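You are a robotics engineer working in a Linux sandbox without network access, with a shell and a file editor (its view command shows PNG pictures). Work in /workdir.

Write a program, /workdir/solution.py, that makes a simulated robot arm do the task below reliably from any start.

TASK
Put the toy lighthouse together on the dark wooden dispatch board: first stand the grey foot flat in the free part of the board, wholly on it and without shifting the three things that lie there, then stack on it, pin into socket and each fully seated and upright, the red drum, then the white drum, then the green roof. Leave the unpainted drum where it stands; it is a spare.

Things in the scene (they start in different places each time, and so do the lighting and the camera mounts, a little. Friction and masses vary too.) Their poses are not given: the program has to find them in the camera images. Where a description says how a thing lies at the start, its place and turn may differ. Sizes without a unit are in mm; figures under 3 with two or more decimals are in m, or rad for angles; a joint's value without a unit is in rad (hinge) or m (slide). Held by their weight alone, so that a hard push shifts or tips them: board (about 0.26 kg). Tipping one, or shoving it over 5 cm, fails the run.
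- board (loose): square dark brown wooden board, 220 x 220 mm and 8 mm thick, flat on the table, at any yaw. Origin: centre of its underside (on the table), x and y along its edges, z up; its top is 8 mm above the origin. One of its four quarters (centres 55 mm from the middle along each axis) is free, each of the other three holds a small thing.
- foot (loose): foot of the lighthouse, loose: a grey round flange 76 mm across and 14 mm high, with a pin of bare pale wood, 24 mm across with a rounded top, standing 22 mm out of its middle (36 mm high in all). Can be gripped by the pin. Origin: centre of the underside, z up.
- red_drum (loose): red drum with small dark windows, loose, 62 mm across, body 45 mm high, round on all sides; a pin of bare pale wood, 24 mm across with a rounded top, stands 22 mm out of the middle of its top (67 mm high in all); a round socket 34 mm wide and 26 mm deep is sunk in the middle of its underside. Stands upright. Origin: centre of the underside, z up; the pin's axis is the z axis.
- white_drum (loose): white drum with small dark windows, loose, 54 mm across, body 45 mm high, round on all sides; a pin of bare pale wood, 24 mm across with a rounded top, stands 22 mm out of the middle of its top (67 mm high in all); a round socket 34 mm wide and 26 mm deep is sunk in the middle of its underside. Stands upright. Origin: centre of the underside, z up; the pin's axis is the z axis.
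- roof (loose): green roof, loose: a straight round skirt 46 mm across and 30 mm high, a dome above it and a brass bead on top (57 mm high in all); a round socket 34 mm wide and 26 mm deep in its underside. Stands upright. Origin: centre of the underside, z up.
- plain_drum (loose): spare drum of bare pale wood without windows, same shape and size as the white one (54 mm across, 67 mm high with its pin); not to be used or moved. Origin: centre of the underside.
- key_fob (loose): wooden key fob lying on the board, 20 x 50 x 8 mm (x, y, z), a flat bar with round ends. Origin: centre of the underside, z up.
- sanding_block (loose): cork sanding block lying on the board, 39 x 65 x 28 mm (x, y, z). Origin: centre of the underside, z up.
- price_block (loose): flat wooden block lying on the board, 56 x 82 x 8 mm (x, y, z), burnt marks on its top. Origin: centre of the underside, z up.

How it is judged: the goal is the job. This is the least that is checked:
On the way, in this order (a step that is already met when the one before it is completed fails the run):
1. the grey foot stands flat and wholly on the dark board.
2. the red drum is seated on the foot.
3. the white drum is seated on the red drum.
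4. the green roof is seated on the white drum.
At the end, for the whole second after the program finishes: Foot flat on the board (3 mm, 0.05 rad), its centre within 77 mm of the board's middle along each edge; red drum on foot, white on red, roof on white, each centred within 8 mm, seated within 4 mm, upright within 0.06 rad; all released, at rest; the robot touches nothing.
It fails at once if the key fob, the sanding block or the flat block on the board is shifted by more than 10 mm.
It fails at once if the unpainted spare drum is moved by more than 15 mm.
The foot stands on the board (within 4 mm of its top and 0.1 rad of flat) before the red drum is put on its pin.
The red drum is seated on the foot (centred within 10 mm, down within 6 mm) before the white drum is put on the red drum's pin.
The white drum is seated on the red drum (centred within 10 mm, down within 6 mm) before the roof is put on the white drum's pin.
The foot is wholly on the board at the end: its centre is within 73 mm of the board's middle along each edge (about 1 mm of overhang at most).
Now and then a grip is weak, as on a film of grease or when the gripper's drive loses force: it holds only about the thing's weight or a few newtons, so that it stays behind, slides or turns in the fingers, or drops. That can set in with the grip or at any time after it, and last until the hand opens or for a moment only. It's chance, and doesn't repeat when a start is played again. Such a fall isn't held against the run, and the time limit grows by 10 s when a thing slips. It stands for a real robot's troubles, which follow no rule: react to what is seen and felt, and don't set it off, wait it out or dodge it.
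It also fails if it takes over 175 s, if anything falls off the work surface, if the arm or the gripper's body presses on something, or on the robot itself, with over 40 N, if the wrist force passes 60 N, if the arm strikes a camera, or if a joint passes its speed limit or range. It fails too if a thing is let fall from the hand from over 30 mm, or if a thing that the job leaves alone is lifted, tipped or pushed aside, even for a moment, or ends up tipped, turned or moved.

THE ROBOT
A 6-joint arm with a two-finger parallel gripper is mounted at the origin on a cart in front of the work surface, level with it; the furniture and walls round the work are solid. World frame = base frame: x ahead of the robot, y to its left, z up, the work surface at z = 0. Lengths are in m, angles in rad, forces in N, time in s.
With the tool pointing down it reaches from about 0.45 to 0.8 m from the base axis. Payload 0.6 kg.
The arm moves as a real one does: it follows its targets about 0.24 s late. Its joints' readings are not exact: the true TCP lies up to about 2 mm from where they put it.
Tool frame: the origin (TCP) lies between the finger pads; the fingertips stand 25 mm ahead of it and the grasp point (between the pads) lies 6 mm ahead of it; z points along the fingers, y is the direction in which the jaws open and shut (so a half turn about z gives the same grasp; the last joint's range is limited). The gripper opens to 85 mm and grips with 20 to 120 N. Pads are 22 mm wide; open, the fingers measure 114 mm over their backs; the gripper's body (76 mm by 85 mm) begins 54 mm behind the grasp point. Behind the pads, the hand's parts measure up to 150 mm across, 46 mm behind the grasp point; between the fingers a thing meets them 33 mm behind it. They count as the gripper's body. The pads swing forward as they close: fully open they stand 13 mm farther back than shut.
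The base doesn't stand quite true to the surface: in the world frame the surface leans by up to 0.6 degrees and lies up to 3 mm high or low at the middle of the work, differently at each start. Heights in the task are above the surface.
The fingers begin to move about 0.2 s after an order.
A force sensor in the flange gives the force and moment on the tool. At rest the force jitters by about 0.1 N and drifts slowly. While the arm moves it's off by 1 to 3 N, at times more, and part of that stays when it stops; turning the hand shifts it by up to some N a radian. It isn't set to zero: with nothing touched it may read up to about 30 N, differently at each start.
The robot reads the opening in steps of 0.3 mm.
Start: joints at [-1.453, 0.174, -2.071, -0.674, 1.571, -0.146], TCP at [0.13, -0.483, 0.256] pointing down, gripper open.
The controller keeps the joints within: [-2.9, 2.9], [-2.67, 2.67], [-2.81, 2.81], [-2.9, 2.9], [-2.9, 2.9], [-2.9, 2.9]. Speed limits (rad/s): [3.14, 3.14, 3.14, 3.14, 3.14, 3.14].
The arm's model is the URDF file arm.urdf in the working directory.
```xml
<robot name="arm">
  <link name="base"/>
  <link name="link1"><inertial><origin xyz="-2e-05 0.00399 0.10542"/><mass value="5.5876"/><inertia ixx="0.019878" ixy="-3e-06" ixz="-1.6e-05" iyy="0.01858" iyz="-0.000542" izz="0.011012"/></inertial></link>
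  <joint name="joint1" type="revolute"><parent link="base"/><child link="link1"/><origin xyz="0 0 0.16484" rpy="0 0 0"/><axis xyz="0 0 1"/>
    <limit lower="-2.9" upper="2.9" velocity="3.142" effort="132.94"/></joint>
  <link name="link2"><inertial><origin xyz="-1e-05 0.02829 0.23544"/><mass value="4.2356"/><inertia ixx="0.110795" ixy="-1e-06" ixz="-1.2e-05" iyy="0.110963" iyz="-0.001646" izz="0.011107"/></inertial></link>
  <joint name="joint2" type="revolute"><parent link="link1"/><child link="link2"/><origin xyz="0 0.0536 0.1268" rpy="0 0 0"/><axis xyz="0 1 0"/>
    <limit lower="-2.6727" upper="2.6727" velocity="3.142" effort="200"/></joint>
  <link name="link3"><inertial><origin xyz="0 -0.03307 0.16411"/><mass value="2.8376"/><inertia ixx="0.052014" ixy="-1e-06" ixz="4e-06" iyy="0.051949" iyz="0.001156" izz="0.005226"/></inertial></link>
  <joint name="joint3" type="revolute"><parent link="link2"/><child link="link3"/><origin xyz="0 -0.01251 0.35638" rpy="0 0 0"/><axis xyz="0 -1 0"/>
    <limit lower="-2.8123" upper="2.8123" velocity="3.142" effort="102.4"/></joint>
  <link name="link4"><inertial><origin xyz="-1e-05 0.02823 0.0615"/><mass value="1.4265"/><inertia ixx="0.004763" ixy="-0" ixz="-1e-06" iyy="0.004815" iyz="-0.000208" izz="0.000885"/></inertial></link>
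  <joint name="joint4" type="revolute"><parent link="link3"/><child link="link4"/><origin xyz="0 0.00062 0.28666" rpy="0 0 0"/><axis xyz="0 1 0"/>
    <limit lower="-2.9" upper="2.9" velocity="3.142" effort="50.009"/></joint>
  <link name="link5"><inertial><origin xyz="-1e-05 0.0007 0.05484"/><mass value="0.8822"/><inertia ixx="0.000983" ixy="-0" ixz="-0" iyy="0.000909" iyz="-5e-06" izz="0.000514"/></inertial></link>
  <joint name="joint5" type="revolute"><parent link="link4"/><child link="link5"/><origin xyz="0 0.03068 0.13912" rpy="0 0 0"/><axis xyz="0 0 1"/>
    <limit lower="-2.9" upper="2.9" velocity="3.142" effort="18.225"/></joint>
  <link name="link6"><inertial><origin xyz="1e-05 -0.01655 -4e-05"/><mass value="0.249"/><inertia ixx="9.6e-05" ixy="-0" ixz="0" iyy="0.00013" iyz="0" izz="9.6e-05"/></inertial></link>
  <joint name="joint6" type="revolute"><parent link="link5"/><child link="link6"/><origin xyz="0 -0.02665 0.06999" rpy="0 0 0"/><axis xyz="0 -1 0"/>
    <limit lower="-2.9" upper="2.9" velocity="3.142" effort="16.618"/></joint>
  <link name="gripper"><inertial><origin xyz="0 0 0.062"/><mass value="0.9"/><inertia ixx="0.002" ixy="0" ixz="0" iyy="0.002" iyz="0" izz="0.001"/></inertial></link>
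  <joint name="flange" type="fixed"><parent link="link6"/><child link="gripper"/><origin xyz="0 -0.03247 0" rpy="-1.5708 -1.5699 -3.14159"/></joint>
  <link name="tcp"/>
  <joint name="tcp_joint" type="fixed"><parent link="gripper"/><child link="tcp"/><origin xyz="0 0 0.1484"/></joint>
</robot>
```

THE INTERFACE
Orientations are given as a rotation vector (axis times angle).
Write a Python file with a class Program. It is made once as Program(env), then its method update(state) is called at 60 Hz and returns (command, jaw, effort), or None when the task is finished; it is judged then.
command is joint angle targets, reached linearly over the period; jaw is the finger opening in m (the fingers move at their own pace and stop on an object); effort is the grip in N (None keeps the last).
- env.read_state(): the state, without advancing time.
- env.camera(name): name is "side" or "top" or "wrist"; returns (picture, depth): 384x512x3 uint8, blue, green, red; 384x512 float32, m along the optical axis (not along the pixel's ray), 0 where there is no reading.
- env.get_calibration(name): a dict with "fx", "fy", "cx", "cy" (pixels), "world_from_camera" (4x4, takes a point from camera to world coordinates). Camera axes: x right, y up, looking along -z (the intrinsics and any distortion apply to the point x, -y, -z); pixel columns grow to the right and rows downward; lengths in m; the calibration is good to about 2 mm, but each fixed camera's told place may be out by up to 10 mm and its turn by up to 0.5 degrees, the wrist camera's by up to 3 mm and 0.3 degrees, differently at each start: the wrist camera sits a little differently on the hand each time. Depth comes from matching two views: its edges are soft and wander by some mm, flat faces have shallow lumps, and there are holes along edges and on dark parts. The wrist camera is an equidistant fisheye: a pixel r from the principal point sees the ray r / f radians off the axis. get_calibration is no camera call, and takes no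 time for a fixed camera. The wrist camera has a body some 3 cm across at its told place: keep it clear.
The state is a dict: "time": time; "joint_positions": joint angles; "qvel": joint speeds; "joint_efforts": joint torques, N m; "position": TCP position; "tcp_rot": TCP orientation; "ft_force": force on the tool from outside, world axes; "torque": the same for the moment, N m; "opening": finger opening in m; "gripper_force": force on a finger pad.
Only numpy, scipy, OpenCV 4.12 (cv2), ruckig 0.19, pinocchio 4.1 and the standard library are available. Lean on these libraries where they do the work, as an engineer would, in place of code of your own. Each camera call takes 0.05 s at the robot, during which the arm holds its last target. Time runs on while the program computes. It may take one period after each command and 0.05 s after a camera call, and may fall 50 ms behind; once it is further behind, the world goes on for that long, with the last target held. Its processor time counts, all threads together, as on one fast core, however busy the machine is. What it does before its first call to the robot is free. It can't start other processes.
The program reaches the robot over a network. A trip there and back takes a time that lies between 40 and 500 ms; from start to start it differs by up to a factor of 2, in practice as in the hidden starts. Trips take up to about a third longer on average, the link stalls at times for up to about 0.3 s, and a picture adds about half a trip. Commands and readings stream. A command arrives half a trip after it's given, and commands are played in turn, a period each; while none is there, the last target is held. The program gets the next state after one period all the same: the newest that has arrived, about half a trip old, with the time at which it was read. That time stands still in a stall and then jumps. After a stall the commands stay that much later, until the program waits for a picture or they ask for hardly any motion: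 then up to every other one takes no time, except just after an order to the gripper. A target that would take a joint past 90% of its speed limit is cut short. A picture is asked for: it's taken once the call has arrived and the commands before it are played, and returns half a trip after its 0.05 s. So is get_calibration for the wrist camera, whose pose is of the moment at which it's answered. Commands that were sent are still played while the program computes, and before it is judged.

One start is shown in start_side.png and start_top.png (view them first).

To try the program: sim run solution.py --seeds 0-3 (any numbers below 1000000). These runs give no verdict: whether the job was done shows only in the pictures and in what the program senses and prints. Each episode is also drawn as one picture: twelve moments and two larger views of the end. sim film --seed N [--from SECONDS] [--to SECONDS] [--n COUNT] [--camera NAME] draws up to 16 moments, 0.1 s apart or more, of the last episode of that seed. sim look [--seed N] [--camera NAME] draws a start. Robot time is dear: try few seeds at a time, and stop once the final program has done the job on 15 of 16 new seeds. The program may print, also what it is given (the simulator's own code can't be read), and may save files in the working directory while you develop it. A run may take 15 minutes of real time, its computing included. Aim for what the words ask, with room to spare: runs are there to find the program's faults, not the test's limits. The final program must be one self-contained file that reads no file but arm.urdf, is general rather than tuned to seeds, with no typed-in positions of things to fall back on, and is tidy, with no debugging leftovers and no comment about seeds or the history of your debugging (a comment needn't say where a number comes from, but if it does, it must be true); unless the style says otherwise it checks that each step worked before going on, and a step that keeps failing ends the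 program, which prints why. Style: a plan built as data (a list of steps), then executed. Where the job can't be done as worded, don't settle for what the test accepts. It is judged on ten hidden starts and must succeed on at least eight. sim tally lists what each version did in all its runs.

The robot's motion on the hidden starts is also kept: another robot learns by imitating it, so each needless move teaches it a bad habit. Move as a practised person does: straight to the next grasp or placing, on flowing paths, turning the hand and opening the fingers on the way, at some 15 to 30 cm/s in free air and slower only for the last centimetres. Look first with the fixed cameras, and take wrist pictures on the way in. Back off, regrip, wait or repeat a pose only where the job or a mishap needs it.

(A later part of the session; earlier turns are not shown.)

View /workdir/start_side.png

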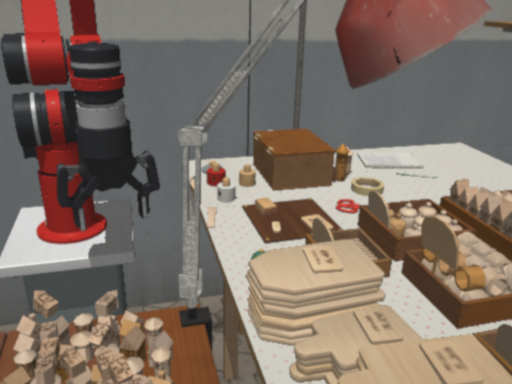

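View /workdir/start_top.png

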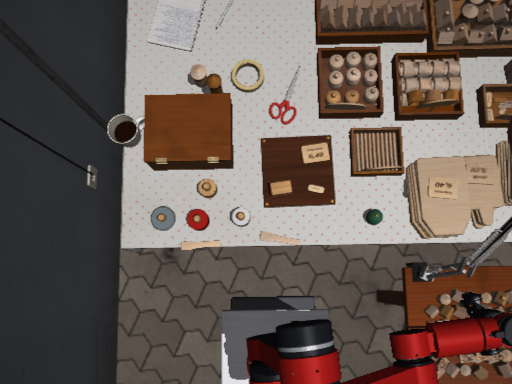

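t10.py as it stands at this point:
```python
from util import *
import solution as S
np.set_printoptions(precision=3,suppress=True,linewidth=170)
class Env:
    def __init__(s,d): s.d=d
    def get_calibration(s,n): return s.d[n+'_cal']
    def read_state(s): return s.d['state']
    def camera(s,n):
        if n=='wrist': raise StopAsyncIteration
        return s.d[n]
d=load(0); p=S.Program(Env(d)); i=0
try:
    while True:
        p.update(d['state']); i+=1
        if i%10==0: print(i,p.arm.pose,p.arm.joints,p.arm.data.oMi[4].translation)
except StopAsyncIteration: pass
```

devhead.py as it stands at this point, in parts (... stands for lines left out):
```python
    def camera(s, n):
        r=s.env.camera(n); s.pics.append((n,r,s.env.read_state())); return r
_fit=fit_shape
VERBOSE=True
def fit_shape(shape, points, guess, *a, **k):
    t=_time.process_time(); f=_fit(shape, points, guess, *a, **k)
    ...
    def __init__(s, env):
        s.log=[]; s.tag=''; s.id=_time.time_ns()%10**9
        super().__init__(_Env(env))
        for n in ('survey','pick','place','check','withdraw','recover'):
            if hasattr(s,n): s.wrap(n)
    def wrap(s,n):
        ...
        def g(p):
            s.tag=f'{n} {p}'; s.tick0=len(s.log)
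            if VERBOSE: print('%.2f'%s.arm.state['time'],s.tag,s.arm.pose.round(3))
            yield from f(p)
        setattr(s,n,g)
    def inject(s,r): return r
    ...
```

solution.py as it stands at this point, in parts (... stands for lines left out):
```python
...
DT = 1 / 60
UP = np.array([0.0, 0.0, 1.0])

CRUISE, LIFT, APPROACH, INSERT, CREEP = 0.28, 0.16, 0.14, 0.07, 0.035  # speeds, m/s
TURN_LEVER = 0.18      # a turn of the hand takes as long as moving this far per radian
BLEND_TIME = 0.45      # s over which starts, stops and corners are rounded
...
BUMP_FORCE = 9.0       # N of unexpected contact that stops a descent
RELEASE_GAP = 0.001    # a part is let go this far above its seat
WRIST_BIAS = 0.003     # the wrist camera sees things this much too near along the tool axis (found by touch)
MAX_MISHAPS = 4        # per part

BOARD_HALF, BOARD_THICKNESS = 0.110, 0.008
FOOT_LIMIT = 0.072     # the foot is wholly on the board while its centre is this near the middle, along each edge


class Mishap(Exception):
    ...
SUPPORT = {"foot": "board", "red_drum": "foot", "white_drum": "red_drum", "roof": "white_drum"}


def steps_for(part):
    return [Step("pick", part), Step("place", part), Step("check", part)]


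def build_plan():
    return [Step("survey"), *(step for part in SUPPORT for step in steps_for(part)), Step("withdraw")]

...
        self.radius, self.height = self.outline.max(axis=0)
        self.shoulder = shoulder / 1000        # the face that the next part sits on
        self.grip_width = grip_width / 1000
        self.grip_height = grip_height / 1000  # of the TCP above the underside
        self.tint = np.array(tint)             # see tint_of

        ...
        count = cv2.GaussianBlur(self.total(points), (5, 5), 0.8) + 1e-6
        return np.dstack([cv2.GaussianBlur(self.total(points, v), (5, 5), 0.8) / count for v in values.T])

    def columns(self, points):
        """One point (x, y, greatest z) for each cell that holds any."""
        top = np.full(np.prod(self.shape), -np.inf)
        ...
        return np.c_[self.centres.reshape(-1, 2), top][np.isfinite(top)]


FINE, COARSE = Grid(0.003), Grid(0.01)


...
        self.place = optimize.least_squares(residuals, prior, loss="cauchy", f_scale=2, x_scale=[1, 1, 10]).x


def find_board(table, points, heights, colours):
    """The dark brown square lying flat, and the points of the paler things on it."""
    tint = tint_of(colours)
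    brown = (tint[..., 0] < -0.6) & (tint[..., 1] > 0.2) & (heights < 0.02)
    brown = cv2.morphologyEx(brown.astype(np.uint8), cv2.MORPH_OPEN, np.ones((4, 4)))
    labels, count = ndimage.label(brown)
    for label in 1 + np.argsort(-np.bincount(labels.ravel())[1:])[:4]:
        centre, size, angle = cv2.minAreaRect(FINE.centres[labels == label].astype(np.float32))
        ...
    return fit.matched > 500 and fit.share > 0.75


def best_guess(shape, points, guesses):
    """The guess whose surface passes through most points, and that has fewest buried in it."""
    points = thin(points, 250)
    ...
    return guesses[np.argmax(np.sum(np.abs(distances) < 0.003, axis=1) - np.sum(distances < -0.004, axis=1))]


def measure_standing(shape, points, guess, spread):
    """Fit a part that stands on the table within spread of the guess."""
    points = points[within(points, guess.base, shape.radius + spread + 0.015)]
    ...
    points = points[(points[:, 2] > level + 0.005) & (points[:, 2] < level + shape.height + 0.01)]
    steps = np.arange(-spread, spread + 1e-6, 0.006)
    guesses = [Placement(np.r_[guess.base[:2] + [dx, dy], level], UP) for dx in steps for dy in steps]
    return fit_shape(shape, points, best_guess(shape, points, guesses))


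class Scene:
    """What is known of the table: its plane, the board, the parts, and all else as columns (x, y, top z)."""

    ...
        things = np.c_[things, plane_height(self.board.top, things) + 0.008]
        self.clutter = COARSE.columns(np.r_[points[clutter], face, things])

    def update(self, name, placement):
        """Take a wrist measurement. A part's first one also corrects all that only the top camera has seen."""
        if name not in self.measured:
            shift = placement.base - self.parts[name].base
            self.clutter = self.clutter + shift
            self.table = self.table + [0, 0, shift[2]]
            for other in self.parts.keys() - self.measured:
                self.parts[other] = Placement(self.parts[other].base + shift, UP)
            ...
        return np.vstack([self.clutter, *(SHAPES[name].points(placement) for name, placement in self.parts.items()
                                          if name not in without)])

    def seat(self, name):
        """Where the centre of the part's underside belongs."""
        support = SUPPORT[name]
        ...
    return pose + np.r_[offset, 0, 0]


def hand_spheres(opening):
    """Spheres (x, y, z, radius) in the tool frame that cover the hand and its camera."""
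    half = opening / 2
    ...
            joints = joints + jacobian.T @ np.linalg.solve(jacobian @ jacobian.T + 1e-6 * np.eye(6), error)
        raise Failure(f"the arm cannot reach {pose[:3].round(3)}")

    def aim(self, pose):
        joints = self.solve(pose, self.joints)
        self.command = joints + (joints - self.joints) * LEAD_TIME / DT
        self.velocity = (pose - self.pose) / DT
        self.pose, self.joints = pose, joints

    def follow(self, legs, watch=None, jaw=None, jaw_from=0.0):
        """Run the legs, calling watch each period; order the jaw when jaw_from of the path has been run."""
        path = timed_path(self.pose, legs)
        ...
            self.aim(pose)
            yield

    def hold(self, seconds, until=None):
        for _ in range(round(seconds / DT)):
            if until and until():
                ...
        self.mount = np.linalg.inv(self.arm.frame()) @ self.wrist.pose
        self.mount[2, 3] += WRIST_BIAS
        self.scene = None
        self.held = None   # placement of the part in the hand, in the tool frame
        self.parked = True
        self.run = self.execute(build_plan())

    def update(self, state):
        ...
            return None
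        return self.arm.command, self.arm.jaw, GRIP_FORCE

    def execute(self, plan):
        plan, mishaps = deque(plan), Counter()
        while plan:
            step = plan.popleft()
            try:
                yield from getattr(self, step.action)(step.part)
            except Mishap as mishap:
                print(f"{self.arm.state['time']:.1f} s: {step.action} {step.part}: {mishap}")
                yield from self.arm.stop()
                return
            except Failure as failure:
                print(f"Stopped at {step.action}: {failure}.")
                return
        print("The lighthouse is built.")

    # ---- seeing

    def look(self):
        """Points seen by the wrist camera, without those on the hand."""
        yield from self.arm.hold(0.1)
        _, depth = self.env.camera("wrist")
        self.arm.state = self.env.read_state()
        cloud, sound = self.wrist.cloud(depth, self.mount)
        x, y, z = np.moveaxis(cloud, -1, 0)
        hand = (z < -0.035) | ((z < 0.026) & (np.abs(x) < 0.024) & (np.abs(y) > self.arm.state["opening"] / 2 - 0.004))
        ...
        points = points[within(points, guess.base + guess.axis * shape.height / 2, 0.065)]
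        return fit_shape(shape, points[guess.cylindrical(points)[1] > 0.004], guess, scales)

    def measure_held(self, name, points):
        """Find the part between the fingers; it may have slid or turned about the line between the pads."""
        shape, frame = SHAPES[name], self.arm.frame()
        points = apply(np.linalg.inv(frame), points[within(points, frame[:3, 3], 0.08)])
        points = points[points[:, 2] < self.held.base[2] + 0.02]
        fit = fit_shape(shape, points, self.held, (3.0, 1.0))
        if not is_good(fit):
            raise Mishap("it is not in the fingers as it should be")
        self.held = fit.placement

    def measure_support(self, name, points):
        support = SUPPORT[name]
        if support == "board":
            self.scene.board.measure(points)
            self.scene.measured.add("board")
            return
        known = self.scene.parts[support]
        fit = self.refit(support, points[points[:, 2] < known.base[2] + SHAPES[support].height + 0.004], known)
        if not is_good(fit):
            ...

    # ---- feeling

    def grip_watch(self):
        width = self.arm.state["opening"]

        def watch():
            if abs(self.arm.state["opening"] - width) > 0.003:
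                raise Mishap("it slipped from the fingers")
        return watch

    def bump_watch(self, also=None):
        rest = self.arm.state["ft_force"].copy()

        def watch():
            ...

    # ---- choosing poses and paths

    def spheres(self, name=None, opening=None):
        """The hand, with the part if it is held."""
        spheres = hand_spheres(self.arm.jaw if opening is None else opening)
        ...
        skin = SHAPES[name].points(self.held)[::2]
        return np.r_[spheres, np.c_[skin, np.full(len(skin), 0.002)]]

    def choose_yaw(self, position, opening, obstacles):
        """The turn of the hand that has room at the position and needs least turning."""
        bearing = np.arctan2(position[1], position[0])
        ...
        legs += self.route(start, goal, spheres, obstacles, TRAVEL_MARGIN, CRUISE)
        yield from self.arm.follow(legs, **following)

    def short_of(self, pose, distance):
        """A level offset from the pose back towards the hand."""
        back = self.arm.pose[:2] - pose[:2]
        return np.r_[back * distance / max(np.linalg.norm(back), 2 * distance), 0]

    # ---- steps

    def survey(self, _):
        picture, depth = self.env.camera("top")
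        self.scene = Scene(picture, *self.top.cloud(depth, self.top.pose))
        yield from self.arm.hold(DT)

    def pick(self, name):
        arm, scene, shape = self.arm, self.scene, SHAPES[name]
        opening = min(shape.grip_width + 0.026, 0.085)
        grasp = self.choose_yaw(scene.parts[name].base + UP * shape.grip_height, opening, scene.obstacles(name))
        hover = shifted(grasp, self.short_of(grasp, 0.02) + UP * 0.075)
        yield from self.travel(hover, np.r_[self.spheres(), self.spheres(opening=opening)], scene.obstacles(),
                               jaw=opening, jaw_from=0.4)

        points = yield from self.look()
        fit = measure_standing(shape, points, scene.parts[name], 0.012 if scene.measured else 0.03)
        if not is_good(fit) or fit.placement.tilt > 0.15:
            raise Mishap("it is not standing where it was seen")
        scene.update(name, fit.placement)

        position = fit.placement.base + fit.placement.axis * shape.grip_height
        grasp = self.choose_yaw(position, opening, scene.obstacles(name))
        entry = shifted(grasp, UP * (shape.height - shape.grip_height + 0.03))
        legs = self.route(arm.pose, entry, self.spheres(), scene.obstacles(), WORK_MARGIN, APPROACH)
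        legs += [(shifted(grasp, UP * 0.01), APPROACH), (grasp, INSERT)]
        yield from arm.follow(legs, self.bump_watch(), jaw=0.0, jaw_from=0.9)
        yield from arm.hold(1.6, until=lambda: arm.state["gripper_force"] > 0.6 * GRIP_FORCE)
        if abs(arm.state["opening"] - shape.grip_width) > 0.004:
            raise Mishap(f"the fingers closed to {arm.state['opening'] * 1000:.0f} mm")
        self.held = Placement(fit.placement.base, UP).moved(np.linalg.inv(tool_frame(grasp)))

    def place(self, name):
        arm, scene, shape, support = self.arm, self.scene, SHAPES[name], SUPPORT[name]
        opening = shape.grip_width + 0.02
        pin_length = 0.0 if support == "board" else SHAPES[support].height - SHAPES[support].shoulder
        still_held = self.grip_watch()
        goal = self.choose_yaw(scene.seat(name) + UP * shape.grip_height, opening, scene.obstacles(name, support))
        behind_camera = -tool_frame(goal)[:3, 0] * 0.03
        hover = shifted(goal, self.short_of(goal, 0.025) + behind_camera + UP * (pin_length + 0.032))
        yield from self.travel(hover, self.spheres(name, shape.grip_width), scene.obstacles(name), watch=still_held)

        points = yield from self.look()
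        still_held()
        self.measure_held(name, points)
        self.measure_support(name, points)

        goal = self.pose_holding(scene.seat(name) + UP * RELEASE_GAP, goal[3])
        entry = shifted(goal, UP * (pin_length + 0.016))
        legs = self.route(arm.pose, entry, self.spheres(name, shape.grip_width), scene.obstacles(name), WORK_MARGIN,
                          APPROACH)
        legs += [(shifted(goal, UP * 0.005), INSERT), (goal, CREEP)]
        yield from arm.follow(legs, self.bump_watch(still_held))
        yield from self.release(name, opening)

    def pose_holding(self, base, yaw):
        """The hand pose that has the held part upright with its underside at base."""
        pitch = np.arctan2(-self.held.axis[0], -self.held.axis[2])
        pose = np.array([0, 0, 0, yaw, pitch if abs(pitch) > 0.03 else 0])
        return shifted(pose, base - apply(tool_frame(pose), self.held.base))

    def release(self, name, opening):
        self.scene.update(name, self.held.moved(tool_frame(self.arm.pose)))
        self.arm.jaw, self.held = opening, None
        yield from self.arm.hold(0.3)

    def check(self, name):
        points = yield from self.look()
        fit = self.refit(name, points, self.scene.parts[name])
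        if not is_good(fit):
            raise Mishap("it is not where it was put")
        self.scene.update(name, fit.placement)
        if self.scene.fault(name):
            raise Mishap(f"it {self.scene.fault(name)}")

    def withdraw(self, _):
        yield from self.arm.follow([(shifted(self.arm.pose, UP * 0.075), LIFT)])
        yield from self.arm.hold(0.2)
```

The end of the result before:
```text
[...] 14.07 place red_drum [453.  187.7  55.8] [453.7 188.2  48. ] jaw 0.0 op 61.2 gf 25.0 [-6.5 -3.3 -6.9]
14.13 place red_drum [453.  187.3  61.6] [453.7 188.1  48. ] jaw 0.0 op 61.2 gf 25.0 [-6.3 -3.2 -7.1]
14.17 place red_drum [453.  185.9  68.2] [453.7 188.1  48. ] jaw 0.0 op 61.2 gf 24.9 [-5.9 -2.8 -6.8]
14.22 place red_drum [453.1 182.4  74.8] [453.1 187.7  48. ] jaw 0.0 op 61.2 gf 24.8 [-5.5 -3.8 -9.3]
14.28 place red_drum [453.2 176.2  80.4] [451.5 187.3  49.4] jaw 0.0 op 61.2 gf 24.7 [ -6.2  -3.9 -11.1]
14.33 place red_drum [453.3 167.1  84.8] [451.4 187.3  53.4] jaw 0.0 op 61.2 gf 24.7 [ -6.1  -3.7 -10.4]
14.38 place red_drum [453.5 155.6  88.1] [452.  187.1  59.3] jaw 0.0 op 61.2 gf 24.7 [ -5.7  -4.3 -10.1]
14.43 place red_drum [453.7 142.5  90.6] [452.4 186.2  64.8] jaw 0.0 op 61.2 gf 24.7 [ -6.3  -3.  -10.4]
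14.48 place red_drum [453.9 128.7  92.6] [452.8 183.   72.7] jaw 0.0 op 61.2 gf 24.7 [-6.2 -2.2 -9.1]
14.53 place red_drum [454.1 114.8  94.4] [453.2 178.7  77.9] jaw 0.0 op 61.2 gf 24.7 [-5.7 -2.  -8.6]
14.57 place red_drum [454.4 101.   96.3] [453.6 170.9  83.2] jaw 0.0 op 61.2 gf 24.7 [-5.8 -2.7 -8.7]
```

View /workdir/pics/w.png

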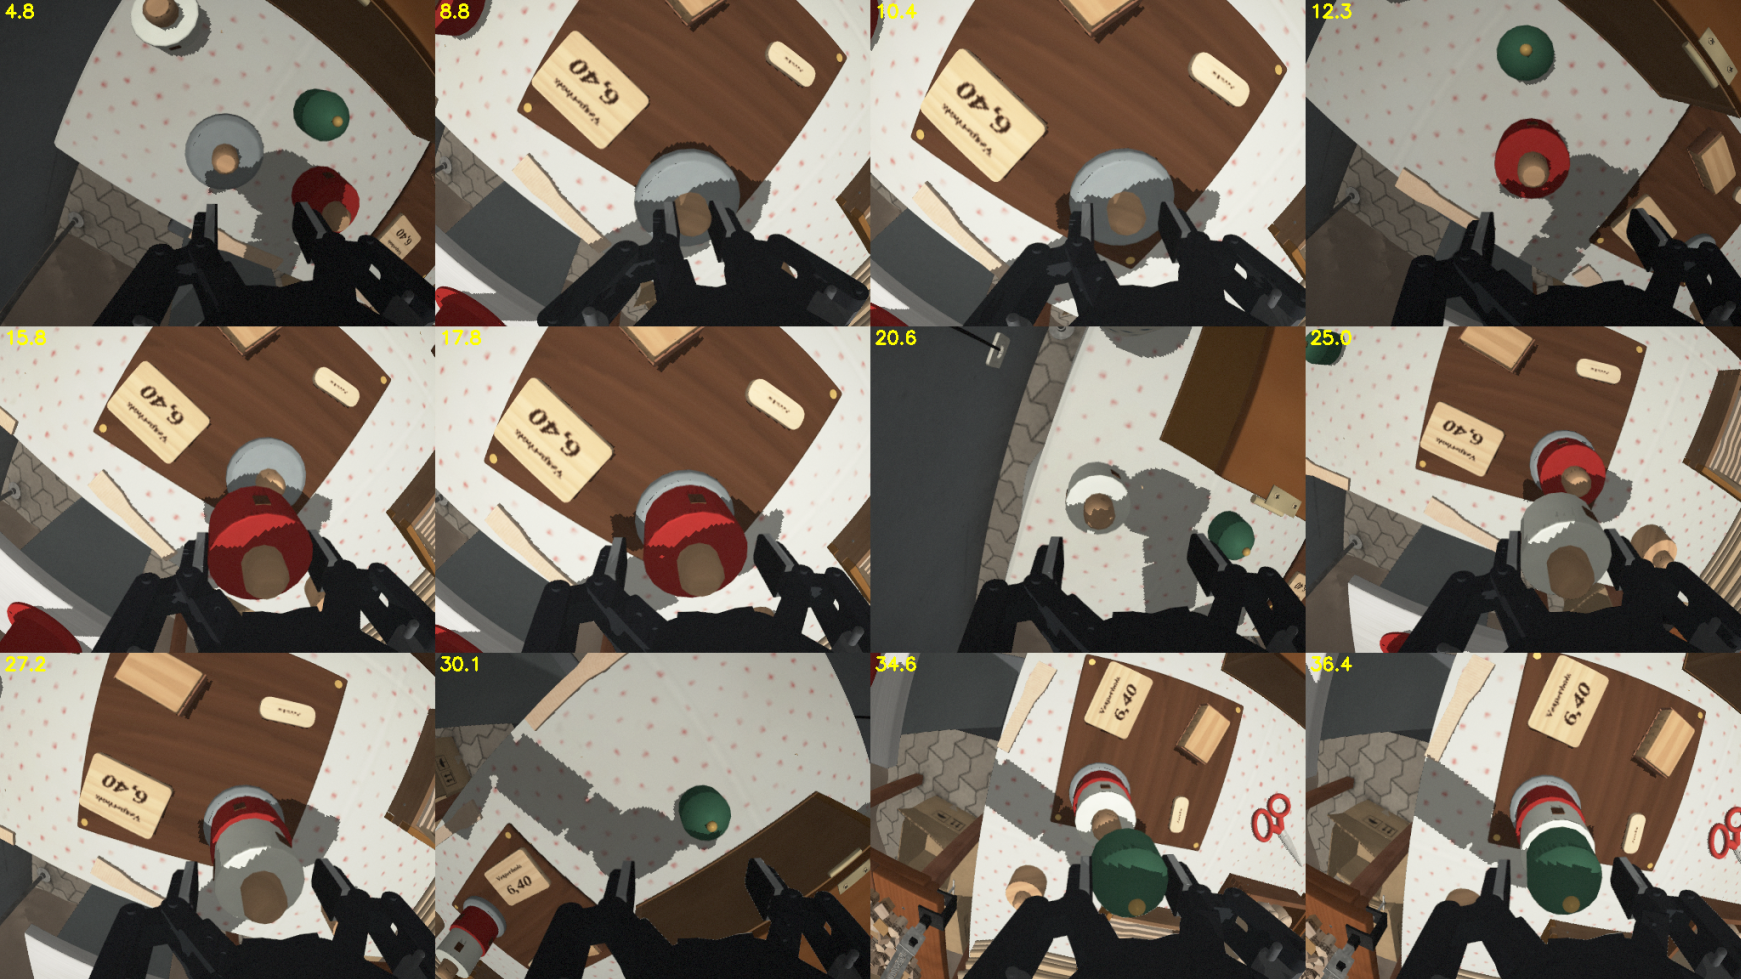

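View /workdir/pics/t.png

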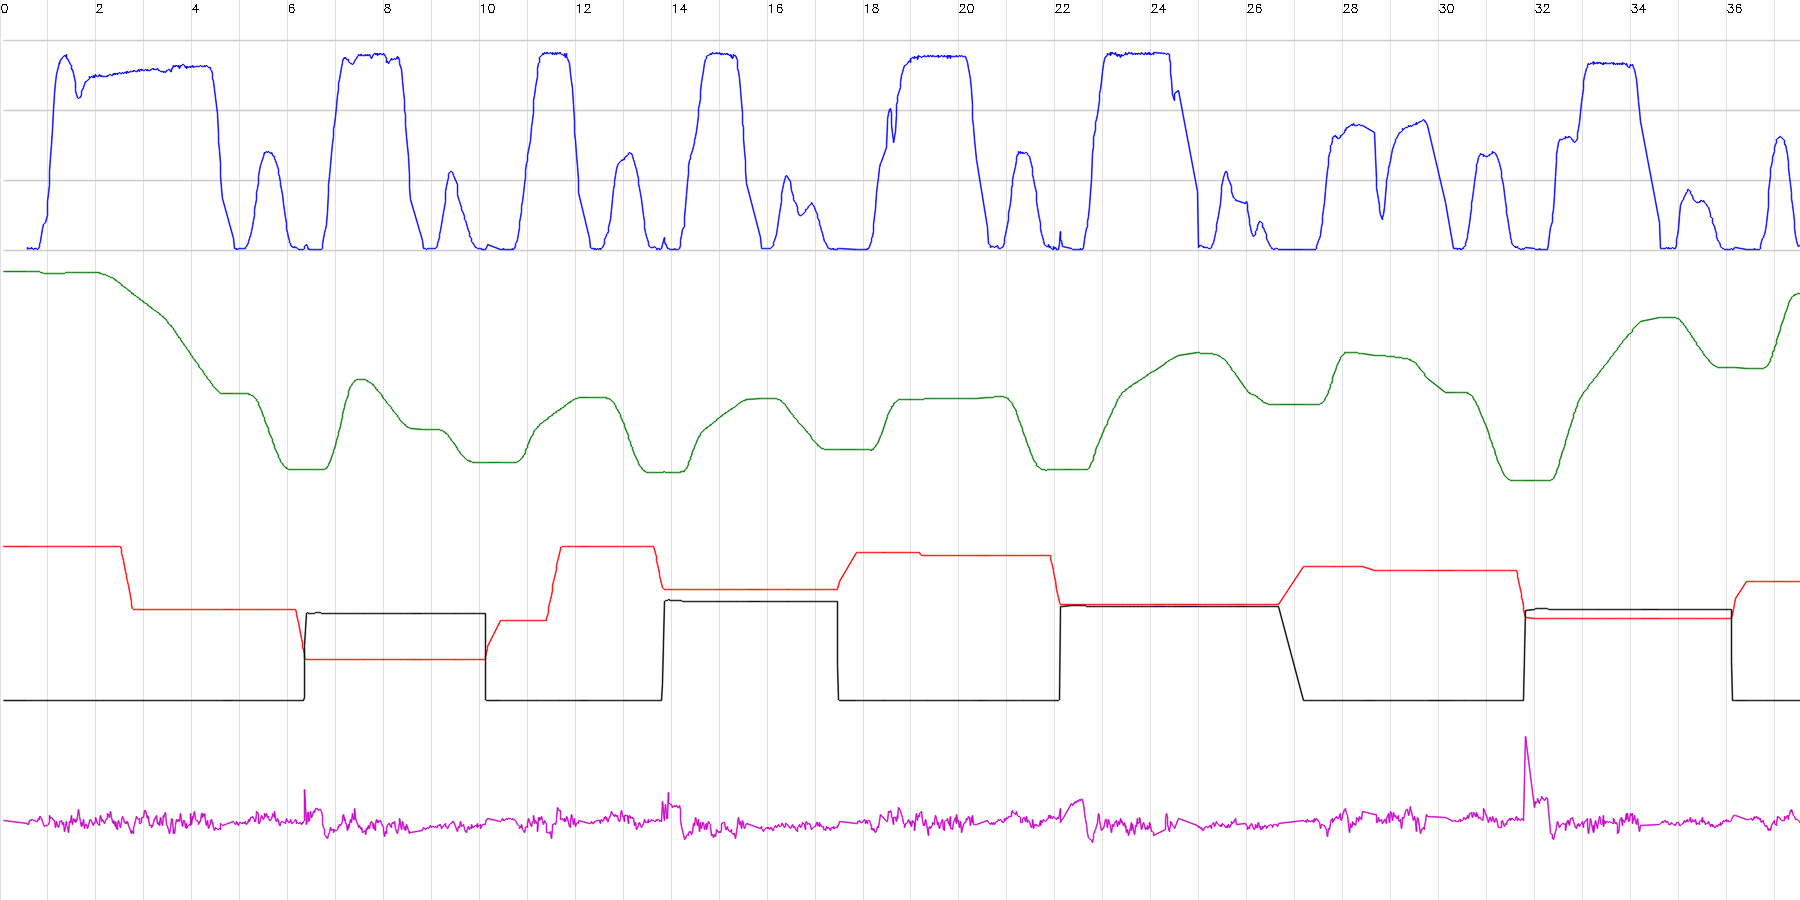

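```bash
cd /workdir; python3 - <<'E'
s=open('solution.py').read()
def rep(a,b,cnt=1):
    global s
    assert s.count(a)>=1,a
    s=s.replace(a,b)
def between(a,b,new):
    global s
    i=s.index(a); j=s.index(b,i) if b else len(s)
    s=s[:i]+new+s[j:]

between("def steps_for(part)","def build_plan",'''def steps_for(part, actions=("approach", "grasp", "place", "check")):
    return [Step(action, part) for action in actions]


''')
between("class Scene:","    def update(self, name",'''def measure_anyhow(shape, points, patch):
    """Fit a part in any attitude to the points, given a patch of them that lies on it."""
    centre, top = patch.mean(axis=0), np.percentile(patch[:, 2], 98)
    axes = [UP, -UP] + [Rotation.from_euler("yz", [tilt, turn]).apply(UP) for tilt in (0.6, np.pi / 2)
                        for turn in np.linspace(0, 2 * np.pi, 12, endpoint=False)]
    guesses = []
    for axis in axes:
        xy = centre[:2] - axis[:2] * shape.height * 0.4
        z = top - shape.points(Placement(np.zeros(3), axis))[:, 2].max()
        guesses += [Placement(np.r_[xy + [dx, dy], z], axis) for dx in (-0.01, 0, 0.01) for dy in (-0.01, 0, 0.01)]
    fits = [fit_shape(shape, points, guess, (5.0, 2.5, 1.0)) for guess in ranked(shape, patch, guesses)[:5]]
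    return max(fits, key=lambda fit: fit.matched * fit.share)


class Scene:
    """What is known of the table: its plane, the board, the parts, and all else as columns (x, y, top z)."""

    def __init__(self, picture, cloud, sound):
        self.tall = cloud[sound & (cloud[..., 2] > 0.16)]
        seen = sound & Grid.covers(cloud) & (cloud[..., 2] > -0.03)
        points, colours = cloud[seen], picture[seen].astype(np.float32)
        self.table = fit_plane(thin(points[points[:, 2] < 0.02], 4000), (0.012, 0.008, 0.006, 0.005))
        self.inland = ndimage.distance_transform_edt(ndimage.binary_closing(COARSE.total(points) > 2)) * COARSE.cell
        height = points[:, 2] - plane_height(self.table, points)
        cloth = np.median(thin(colours[np.abs(height) < 0.004], 4000), axis=0)
        maps = FINE.mean(points, np.c_[height, colours / cloth])
        heights, colours = np.ascontiguousarray(maps[..., 0]), np.ascontiguousarray(maps[..., 1:])

        self.parts = {}
        self.measured = set()          # what the wrist camera has seen
        self.correction = np.zeros(3)  # to be added to what the top camera sees
        clutter = height > 0.014
        for name, shape in SHAPES.items():
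            xy, cost = find_standing_part(shape, heights, colours)
            if cost > 1.5:
                raise Failure(f"the {name} is not in the top picture")
            self.parts[name] = Placement(np.r_[xy, plane_height(self.table, xy)], UP)
            clutter &= ~within(points, xy, shape.radius + 0.012)
        if spatial.distance.pdist([p.base for p in self.parts.values()]).min() < 0.04:
            raise Failure("the parts cannot be told apart in the top picture")

        self.board, things = find_board(self.table, heights, colours)
        self.board.choose_spot(things)
        face = COARSE.centres[self.board.outside(COARSE.centres) < 0]
        face = np.c_[face, plane_height(self.board.top, face)]
        things = np.c_[things, plane_height(self.board.top, things) + 0.008]
        self.clutter = COARSE.columns(np.r_[points[clutter], face, things])

''')
rep("def find_board(table, points, heights","def find_board(table, heights")
rep("    labels, count = ndimage.label(brown)","    labels, _ = ndimage.label(brown)")
rep("            self.clutter = self.clutter + shift\n","            self.correction += shift\n            self.clutter += shift\n")
between("def best_guess(","def measure_standing",'''def ranked(shape, points, guesses):
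    """The guesses, those first whose surface passes through most points and that have fewest buried in them."""
    points = thin(points, 250)
    distances = np.array([shape.distance(points, guess) for guess in guesses])
    scores = np.sum(np.abs(distances) < 0.003, axis=1) - np.sum(distances < -0.004, axis=1)
    return [guesses[index] for index in np.argsort(-scores)]


''')
rep("best_guess(shape, points, guesses))","ranked(shape, points, guesses)[0])")
between("    def columns(self, points)","FINE, COARSE",'''    def highest(self, points):
        top = np.full(np.prod(self.shape), -1.0)
        np.maximum.at(top, self.index(points), points[:, 2])
        return top.reshape(self.shape)

    def columns(self, points):
        """One point (x, y, greatest z) for each cell that holds any."""
        top = self.highest(points)
        return np.dstack([self.centres, top])[top > -1]


''')
rep("    def seat(self, name):",'''    def stray(self, name, points):
        """The largest patch of points that rises above everything else that is known, or None."""
        points = points[Grid.covers(points)]
        known = self.obstacles(name)
        known = np.r_[known[Grid.covers(known)], points[points[:, 2] > 0.2]]
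        floor = np.maximum(ndimage.maximum_filter(COARSE.highest(known), 3), plane_height(self.table, COARSE.centres))
        rise = points[:, 2] - floor.ravel()[COARSE.index(points)]
        points = points[rise > 0.009]
        labels, count = ndimage.label(COARSE.total(points) > 4)
        volumes = ndimage.sum_labels((COARSE.highest(points) - floor) * COARSE.cell ** 2, labels, range(1, count + 1))
        if count == 0 or volumes.max() < 1.2e-5:
            return None
        return points[labels.ravel()[COARSE.index(points)] == 1 + np.argmax(volumes)]

    def free_spots(self, name, near):
        """Places on the bare table with room for the part, well apart, the nearest first."""
        cells = COARSE.centres[(self.inland > 0.08) & (np.abs(np.linalg.norm(COARSE.centres, axis=-1) - 0.57) < 0.11)]
        cells = cells[spatial.KDTree(self.obstacles(name)[:, :2]).query(cells)[0] > SHAPES[name].radius + 0.025]
        spots = []
        for cell in cells[np.argsort(np.linalg.norm(cells - near[:2], axis=1))]:
            if all(np.linalg.norm(cell - spot[:2]) > 0.035 for spot in spots):
                spots.append(np.r_[cell, plane_height(self.table, cell)])
        return spots

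    def seat(self, name):''')

rep("    def aim(self, pose):",'''    def can_reach(self, poses, obstacles):
        """Whether the arm can run through the poses in turn, and then has its wrist clear of everything."""
        joints, start = self.joints, self.pose
        try:
            for goal in poses:
                for pose in np.linspace(start, goal, 3 + int(span(goal - start) / 0.03)):
                    joints = self.solve(pose, joints)
                    if abs(np.sin(joints[4])) < 0.35 or self.data.oMi[4].translation[2] < 0.11:
                        return False
                start = goal
                wrist = np.array([[*self.data.oMi[joint].translation, 0.065] for joint in (4, 5, 6)])
                if clearances(np.array([[0, 0, 0, 0, 0]]), wrist * [1, -1, -1, 1], obstacles)[0] < 0.01:
                    return False
        except Failure:
            return False
        return True

    def aim(self, pose):''')

between("    def follow(self, legs","    def hold(self",'''    def follow(self, legs, watch=None, jaw=None, jaw_before=0.0):
        """Run the legs, calling watch each period, and order the jaw some seconds before their end."""
        path = timed_path(self.pose, legs)
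        for tick, pose in enumerate(path, 1):
            if watch:
                watch()
            if jaw is not None and (len(path) - tick) * DT <= jaw_before:
                self.jaw = jaw
            self.aim(pose)
            yield

''')

between("    def execute(self","    # ---- seeing",'''    def execute(self, plan):
        """Run the steps. A step may return further steps to run next; a mishap replaces a part's remaining steps."""
        plan, mishaps = deque(plan), Counter()
        while plan:
            step = plan.popleft()
            try:
                further = yield from getattr(self, step.action)(step.part)
            except Mishap as mishap:
                print(f"{self.arm.state['time']:.1f} s, {step.action} {step.part}: {mishap}.")
                yield from self.arm.stop()
                mishaps[step.part] += 1
                if mishaps[step.part] > MAX_MISHAPS:
                    print(f"Stopped: the {step.part} keeps going wrong.")
                    return
                plan = deque(later for later in plan if later.part != step.part)
                further = [Step("recover", step.part)]
            except Failure as failure:
                print(f"Stopped at {step.action} {step.part or ''}: {failure}.")
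                return
            plan.extendleft(reversed(further or []))
        print("The lighthouse is built.")

''')

between("    def measure_held(self","    def measure_support",'''    def measure_held(self, name, points):
        """Find the part between the fingers; it may have slid, or turned about the line between the pads."""
        shape, frame = SHAPES[name], self.arm.frame()
        points = apply(np.linalg.inv(frame), points[within(points, frame[:3, 3], 0.09)])
        points = points[np.linalg.norm(points, axis=1) < 0.09]
        fit = fit_shape(shape, points[self.held.cylindrical(points)[1] > -0.01], self.held, (3.0, 1.0))
        if not is_good(fit):
            axes = Rotation.from_rotvec(np.outer(np.arange(-1.6, 1.7, 0.2), [0, 1, 0])).apply(-UP)
            guesses = [Placement([0, 0, slid] - axis * height, axis) for axis in axes
                       for slid in (0.005, 0.013, 0.021) for height in np.arange(0.3, 1, 0.12) * shape.height]
            guesses = ranked(shape, points[np.linalg.norm(points, axis=1) < 0.065], guesses)
            fit = max((fit_shape(shape, points, guess) for guess in guesses[:4]), key=lambda f: f.matched * f.share)
        if not is_good(fit):
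            raise Mishap("it cannot be made out between the fingers")
        self.held = fit.placement

''')

between("    def grip_watch(self","    def bump_watch",'''    def grip_watch(self):
        width = self.arm.state["opening"]

        def watch():
            if abs(self.arm.state["opening"] - width) > 0.003:
                self.last_seen = self.arm.state["position"].copy()
                raise Mishap("it slipped in the fingers")
        return watch

''')
rep("        self.held = None   # placement of the part in the hand, in the tool frame\n","""        self.held = None       # placement of the part in the hand, in the tool frame
        self.last_seen = None  # where to start looking for a lost part
""")

between("    def spheres(self","    def choose_yaw",'''    def spheres(self, name):
        """The hand as it is now, with the part if it is held."""
        if self.held is None:
            return hand_spheres(max(self.arm.jaw, self.arm.state["opening"]))
        skin = SHAPES[name].points(self.held)[::2]
        return np.r_[hand_spheres(self.arm.state["opening"]), np.c_[skin, np.full(len(skin), 0.002)]]

''')
between("    def short_of(self","XXXX" and None,'''    def short_of(self, pose, distance):
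        """A level offset from the pose back towards the hand."""
        back = self.arm.pose[:2] - pose[:2]
        return np.r_[back * distance / max(np.linalg.norm(back), 2 * distance), 0]

    def close_in(self, name, goal, above, speed, obstacles, **following):
        """Come to a point above the goal, then straight down onto it, the last 6 mm at half the speed."""
        legs = self.route(self.arm.pose, shifted(goal, UP * above), self.spheres(name), obstacles, WORK_MARGIN, APPROACH)
        yield from self.arm.follow([*legs, (shifted(goal, UP * 0.006), speed), (goal, speed / 2)], **following)

    def grip(self, name, pose):
        arm, shape, placement = self.arm, SHAPES[name], self.scene.parts[name]
        above = shape.points(placement)[:, 2].max() + 0.03 - pose[2]
        yield from self.close_in(name, pose, above, APPROACH, self.scene.obstacles(), watch=self.bump_watch(),
                                 jaw=0.0, jaw_before=0.22)
        yield from arm.hold(1.4, until=lambda: arm.state["gripper_force"] > 0.8 * GRIP_FORCE)
        if abs(arm.state["opening"] - shape.grip_width) > 0.004:
            raise Mishap(f"the fingers closed to {arm.state['opening'] * 1000:.0f} mm")
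        self.held = placement.moved(np.linalg.inv(tool_frame(pose)))

    def release(self, name):
        self.scene.update(name, self.held.moved(tool_frame(self.arm.pose)))
        self.last_seen = self.arm.pose[:3].copy()
        self.arm.jaw, self.held = SHAPES[name].opening, None
        yield from self.arm.hold(0.2)

    # ---- the steps of the plan

    def survey(self, _):
        picture, depth = self.env.camera("top")
        self.scene = Scene(picture, *self.top.cloud(depth, self.top.pose))
        yield from self.arm.hold(DT)

    def approach(self, name):
        """Go to just short of the part and measure it."""
        scene, shape = self.scene, SHAPES[name]
        self.last_seen = scene.parts[name].base
        grasp = self.choose_yaw(self.last_seen + UP * shape.grip_height, shape.opening, scene.obstacles(name))
        hover = shifted(grasp, self.short_of(grasp, 0.02) + UP * 0.075)
        yield from self.travel(hover, np.r_[self.spheres(name), hand_spheres(shape.opening)], scene.obstacles(),
                               jaw=shape.opening, jaw_before=0.9)
        points = yield from self.look()
        fit = measure_standing(shape, points, scene.parts[name], 0.012 if scene.measured else 0.03)
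        if not is_good(fit) or fit.placement.tilt > UPRIGHT:
            raise Mishap("it is not standing where it was seen")
        scene.update(name, fit.placement)

    def grasp(self, name):
        shape, placement = SHAPES[name], self.scene.parts[name]
        position = placement.base + placement.axis * shape.grip_height
        yield from self.grip(name, self.choose_yaw(position, shape.opening, self.scene.obstacles(name)))

    def place(self, name):
        """Carry the part to just short of its seat, measure both, lower it and let go."""
        scene, shape, support = self.scene, SHAPES[name], SUPPORT[name]
        pin_length = 0.0 if support == "board" else SHAPES[support].height - SHAPES[support].shoulder
        still_held = self.grip_watch()
        goal = self.choose_yaw(scene.seat(name) + UP * self.held.base[2], shape.opening, scene.obstacles(name, support))
        in_view = -tool_frame(goal)[:3, 0] * 0.03
        hover = shifted(goal, self.short_of(goal, 0.025) + in_view + UP * (pin_length + 0.032))
        yield from self.travel(hover, self.spheres(name), scene.obstacles(name), watch=still_held)

        points = yield from self.look()
        still_held()
        self.measure_held(name, points)
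        if abs(upright_pitch(self.held)) > MAX_PLACING_PITCH:
            raise Mishap("it has turned in the fingers")
        self.measure_support(name, points)

        goal = pose_holding(self.held, scene.seat(name) + UP * RELEASE_GAP, goal[3], upright_pitch(self.held))
        yield from self.close_in(name, goal, pin_length + 0.016, INSERT, scene.obstacles(name),
                                 watch=self.bump_watch(still_held))
        yield from self.release(name)

    def check(self, name):
        points = yield from self.look()
        fit = self.refit(name, points, self.scene.parts[name])
        if not is_good(fit):
            raise Mishap("it is not where it was put")
        self.scene.update(name, fit.placement)
        if self.scene.fault(name):
            raise Mishap(f"it {self.scene.fault(name)}")

    def withdraw(self, _):
        yield from self.arm.follow([(shifted(self.arm.pose, UP * 0.075), LIFT)])
        yield from self.arm.hold(0.2)

    # ---- the steps that put a mishap right

    def recover(self, name):
        """Go on with a part that is still in the fingers; otherwise look for it."""
        arm = self.arm
        if self.held is not None:
            yield from arm.hold(0.3)
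            if arm.state["opening"] > 0.006:
                points = yield from self.look()
                self.measure_held(name, points)
                placeable = abs(upright_pitch(self.held)) < MAX_PLACING_PITCH
                return steps_for(name, ("place", "check") if placeable else ("set_down", "find"))
            self.held = None
        elif arm.jaw == 0:
            arm.jaw = SHAPES[name].opening
            yield from arm.hold(0.5)
        return steps_for(name, ["find"])

    def find(self, name):
        """Look where the part was last seen, then wherever the top camera shows something new; go on from there."""
        arm, scene, shape = self.arm, self.scene, SHAPES[name]
        spot = self.last_seen
        for height in (0.14, 0.14, 0.25, 0.14):
            view = viewpoint(spot, arm.pose[3], plane_height(scene.table, spot) + height)
            rise = [(np.r_[arm.pose[:2], max(arm.pose[2], view[2] - 0.01), arm.pose[3:]], LIFT)]
            spheres = np.r_[self.spheres(name), hand_spheres(shape.opening)]
            legs = self.route(rise[0][0], view, spheres, scene.obstacles(name), TRAVEL_MARGIN, CRUISE)
            yield from arm.follow(rise + legs, jaw=shape.opening, jaw_before=0.4)

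            points = yield from self.look()
            patch = scene.stray(name, points)
            if patch is not None:
                spot = patch.mean(axis=0)
                above_table = points[:, 2] > plane_height(scene.table, points) + 0.004
                fit = measure_anyhow(shape, points[above_table & within(points, spot, 0.065)], patch)
                if is_good(fit) and np.linalg.norm(spot[:2] - arm.pose[:2]) < 0.13:
                    break
            else:
                cloud, sound = self.top.cloud(self.env.camera("top")[1], self.top.pose)
                patch = scene.stray(name, cloud[sound] + scene.correction)
                spot = spot if patch is None else patch.mean(axis=0)
        else:
            raise Failure("it cannot be found")

        scene.measured.add(name)
        scene.update(name, fit.placement)
        self.last_seen = spot
        if scene.fault(name) is None and (SUPPORT[name] != "board" or self.near_seat(name)):
            return []
        if fit.placement.tilt < UPRIGHT:
            return steps_for(name, ("grasp", "place", "check"))
        return steps_for(name, ("grasp_fallen", "set_down", "find") if fit.placement.tilt > LYING
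                         else ("grasp_fallen", "place", "check"))

    def near_seat(self, name):
        return np.linalg.norm(self.scene.parts[name].base - self.scene.seat(name)) < 0.012

    def grasp_fallen(self, name):
        """Grasp a leaning part along its axis, or a lying one at a slant from which the hand can stand it up."""
        shape, placement, obstacles = SHAPES[name], self.scene.parts[name], self.scene.obstacles(name)
        lying = placement.tilt > LYING
        if placement.tilt > (LYING if name == "foot" else 2.1):
            raise Failure("it has turned over, and the hand cannot turn it back")
        heading = np.arctan2(placement.axis[1], placement.axis[0])
        ways = sorted(((heading + turns * np.pi, (-1) ** turns) for turns in range(-2, 3)),
                      key=lambda way: abs(way[0] - self.arm.pose[3]))
        for lean in (0.8, 0.6, 1.0, 0.4, 0.15) if lying else (placement.tilt, placement.tilt / 2, 0.0):
            for yaw, side in ways:
                pose = np.r_[placement.base + placement.axis * (0.023 if lying else shape.grip_height), yaw, side * lean]
                pose = shifted(pose, -tool_frame(pose)[:3, 2] * 0.008 * lying)
                if not self.has_room([pose], hand_spheres(shape.opening), obstacles):
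                    continue
                if not lying or self.plan_set_down(name, placement.moved(np.linalg.inv(tool_frame(pose))), [pose]):
                    hover = shifted(pose, UP * 0.08)
                    yield from self.travel(hover, self.spheres(name), self.scene.obstacles())
                    yield from self.grip(name, pose)
                    return
        raise Failure("it lies where the hand has no room to stand it up")

    def has_room(self, poses, spheres, obstacles):
        """Whether the arm can run through the poses, with room for the hand at the last."""
        centres = apply(tool_frame(poses[-1]), spheres[:, :3])
        return (np.min(centres[:, 2] - spheres[:, 3] - plane_height(self.scene.table, centres)) > 0.005
                and clearances(np.array(poses[-1:]), spheres, obstacles)[0] > 0.005
                and self.arm.can_reach(poses, obstacles))

    def plan_set_down(self, name, held, before=()):
        """A list with the pose that stands the held part on the table, or an empty one if there is none."""
        start, obstacles = [self.arm.pose, *before][-1], self.scene.obstacles(name)
        pitch = np.clip(upright_pitch(held), -MAX_PITCH, MAX_PITCH)
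        for spot in self.scene.free_spots(name, start)[:8]:
            for turn in sorted(np.arange(-3.2, 3.3, 0.4), key=abs):
                pose = pose_holding(held, spot, start[3] + turn, pitch)
                pose[2] += spot[2] + 0.002 - SHAPES[name].points(held.moved(tool_frame(pose)))[:, 2].min()
                if self.has_room([*before, pose], hand_spheres(SHAPES[name].opening), obstacles):
                    return [pose]
        return []

    def set_down(self, name):
        """Stand the held part on a free piece of table, to be grasped afresh."""
        still_held, obstacles = self.grip_watch(), self.scene.obstacles(name)
        for goal in self.plan_set_down(name, self.held):
            yield from self.travel(shifted(goal, UP * 0.04), self.spheres(name), obstacles, watch=still_held)
            points = yield from self.look()
            self.measure_held(name, points)
            lowest = SHAPES[name].points(self.held.moved(tool_frame(goal)))[:, 2].min()
            table = np.percentile(points[within(points, goal, 0.08), 2], 10)
            goal = shifted(goal, UP * (table + 0.002 - lowest))
            yield from self.close_in(name, goal, 0.02, INSERT, obstacles, watch=self.bump_watch(still_held))
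            yield from self.release(name)
            yield from self.arm.hold(0.4)
            return
        raise Failure("there is no room to set it down")
''')
rep("def hand_spheres(opening):",'''def upright_pitch(held):
    """The pitch of the hand at which a held part is upright; a lean too slight to measure is left alone."""
    pitch = np.arctan2(-held.axis[0], -held.axis[2])
    return pitch if abs(pitch) > 0.03 else 0.0


def pose_holding(held, base, yaw, pitch):
    """The hand pose that has the underside of the held part at base."""
    pose = np.array([0, 0, 0, yaw, pitch])
    return shifted(pose, base - apply(tool_frame(pose), held.base))


def viewpoint(spot, yaw, height):
    """An upright hand pose within easy reach from which the wrist camera looks at the spot."""
    bearing = np.arctan2(spot[1], spot[0])
    yaw = bearing + np.clip(yaw - bearing, -2.1, 2.1)
    xy = spot[:2] - 0.025 * np.array([np.cos(yaw), np.sin(yaw)])
    return np.r_[xy * np.clip(np.linalg.norm(xy), 0.43, 0.76) / np.linalg.norm(xy), height, yaw, 0]


def hand_spheres(opening):''')
rep("        self.grip_height = grip_height / 1000","        self.opening = min(self.grip_width + 0.024, 0.085)\n        self.grip_height = grip_height / 1000")
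rep("CRUISE, LIFT, APPROACH, INSERT, CREEP = 0.28, 0.16, 0.14, 0.07, 0.035","CRUISE, LIFT, APPROACH, INSERT = 0.28, 0.17, 0.15, 0.07")
rep("MAX_MISHAPS = 4        # per part\n","""MAX_MISHAPS = 4        # per part
UPRIGHT, LYING = 0.12, 0.7   # a part tilted by less than the first stands, by more than the second lies
MAX_PLACING_PITCH = 0.25     # a part that has turned further in the fingers is set down and grasped afresh
MAX_PITCH = 1.15
""")
open('solution.py','w').write(s)
E
sed -i "s/for n in ('survey','pick','place','check','withdraw','recover')/for n in ('survey','approach','grasp','place','check','withdraw','recover','find','grasp_fallen','set_down')/; s/            yield from f(p)/            return (yield from f(p))/" devhead.py
python3 t10.py | tail -1; sed -i 's/^VERBOSE=True/VERBOSE=False/' devhead.py; cat solution.py devhead.py > dev.py; sim run dev.py --seeds 1-6
```

```text
240 [0.435 0.28  0.127 0.593 0.   ] [ 0.431  0.549 -2.172 -1.15   1.571 -0.163] [0.258 0.165 0.334]
seed 1: ran (36.02 s, 0.2 s of it while the program computed)
  peaks (forces smoothed over 0.04 s; joint_speed as a share of its limit): {'wrist_N': 3.61, 'joint_speed': 0.29}
  printed:
    The lighthouse is built.
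    saved 77898745 foot on board [-55.5  54.2] offsets [[-0.0, 0.5, 0.3], [0.6, 0.2, -0.1], [1.0, -0.2, 0.3], [-0.3, -0.5, -0.3]]
seed 2: ran (34.98 s, 0.39 s of it while the program computed)
  peaks (forces smoothed over 0.04 s; joint_speed as a share of its limit): {'wrist_N': 3.09, 'joint_speed': 0.4}
  printed:
    The lighthouse is built.
    saved 919002970 foot on board [-55.3 -56.6] offsets [[0.9, -0.1, -0.8], [0.5, -1.5, 0.0], [0.8, 2.3, 0.5], [0.1, 0.0, 0.1]]
seed 3: ran (31.07 s, 0.32 s of it while the program computed)
  peaks (forces smoothed over 0.04 s; joint_speed as a share of its limit): {'wrist_N': 3.45, 'joint_speed': 0.36}
  printed:
    The lighthouse is built.
    saved 151098529 foot on board [55.5 54.1] offsets [[1.3, 0.9, -0.7], [0.9, 0.0, 0.1], [1.0, 0.7, 0.2], [-0.1, 0.0, -0.3]]
seed 4: ran (34.18 s, 0.29 s of it while the program computed)
  peaks (forces smoothed over 0.04 s; joint_speed as a share of its limit): {'wrist_N': 3.03, 'joint_speed': 0.38}
  printed:
    The lighthouse is built.
    saved 649549807 foot on board [-54.8 -55.2] offsets [[0.7, 1.3, 0.5], [0.5, 0.4, 0.4], [0.1, -0.2, -1.0], [0.2, -0.1, 0.5]]
seed 5: ran (35.89 s, 0.25 s of it while the program computed)
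  peaks (forces smoothed over 0.04 s; joint_speed as a share of its limit): {'wrist_N': 3.19, 'joint_speed': 0.31}
  printed:
    The lighthouse is built.
    saved 54048592 foot on board [ 55.7 -55.8] offsets [[1.6, 0.6, -0.3], [1.8, 0.7, 0.3], [0.7, 0.8, -0.7], [0.2, 0.1, 0.4]]
seed 6: ran (37.77 s, 0.28 s of it while the program computed)
  peaks (forces smoothed over 0.04 s; joint_speed as a share of its limit): {'wrist_N': 4.31, 'joint_speed': 0.32}
  printed:
    The lighthouse is built.
    saved 364251249 foot on board [ 54.8 -56.6] offsets [[1.0, 0.1, -0.6], [0.9, 0.5, -0.0], [0.3, 1.4, 0.0], [0.1, 0.1, -0.1]]
seed 1 drawn, picture: /workdir/pics/film_28_1.png
seed 2 drawn, picture: /workdir/pics/film_28_2.png
seed 3 drawn, picture: /workdir/pics/film_28_3.png
seed 4 drawn, picture: /workdir/pics/film_28_4.png
seed 5 drawn, picture: /workdir/pics/film_28_5.png
seed 6 drawn, picture: /workdir/pics/film_28_6.png
6 run
```

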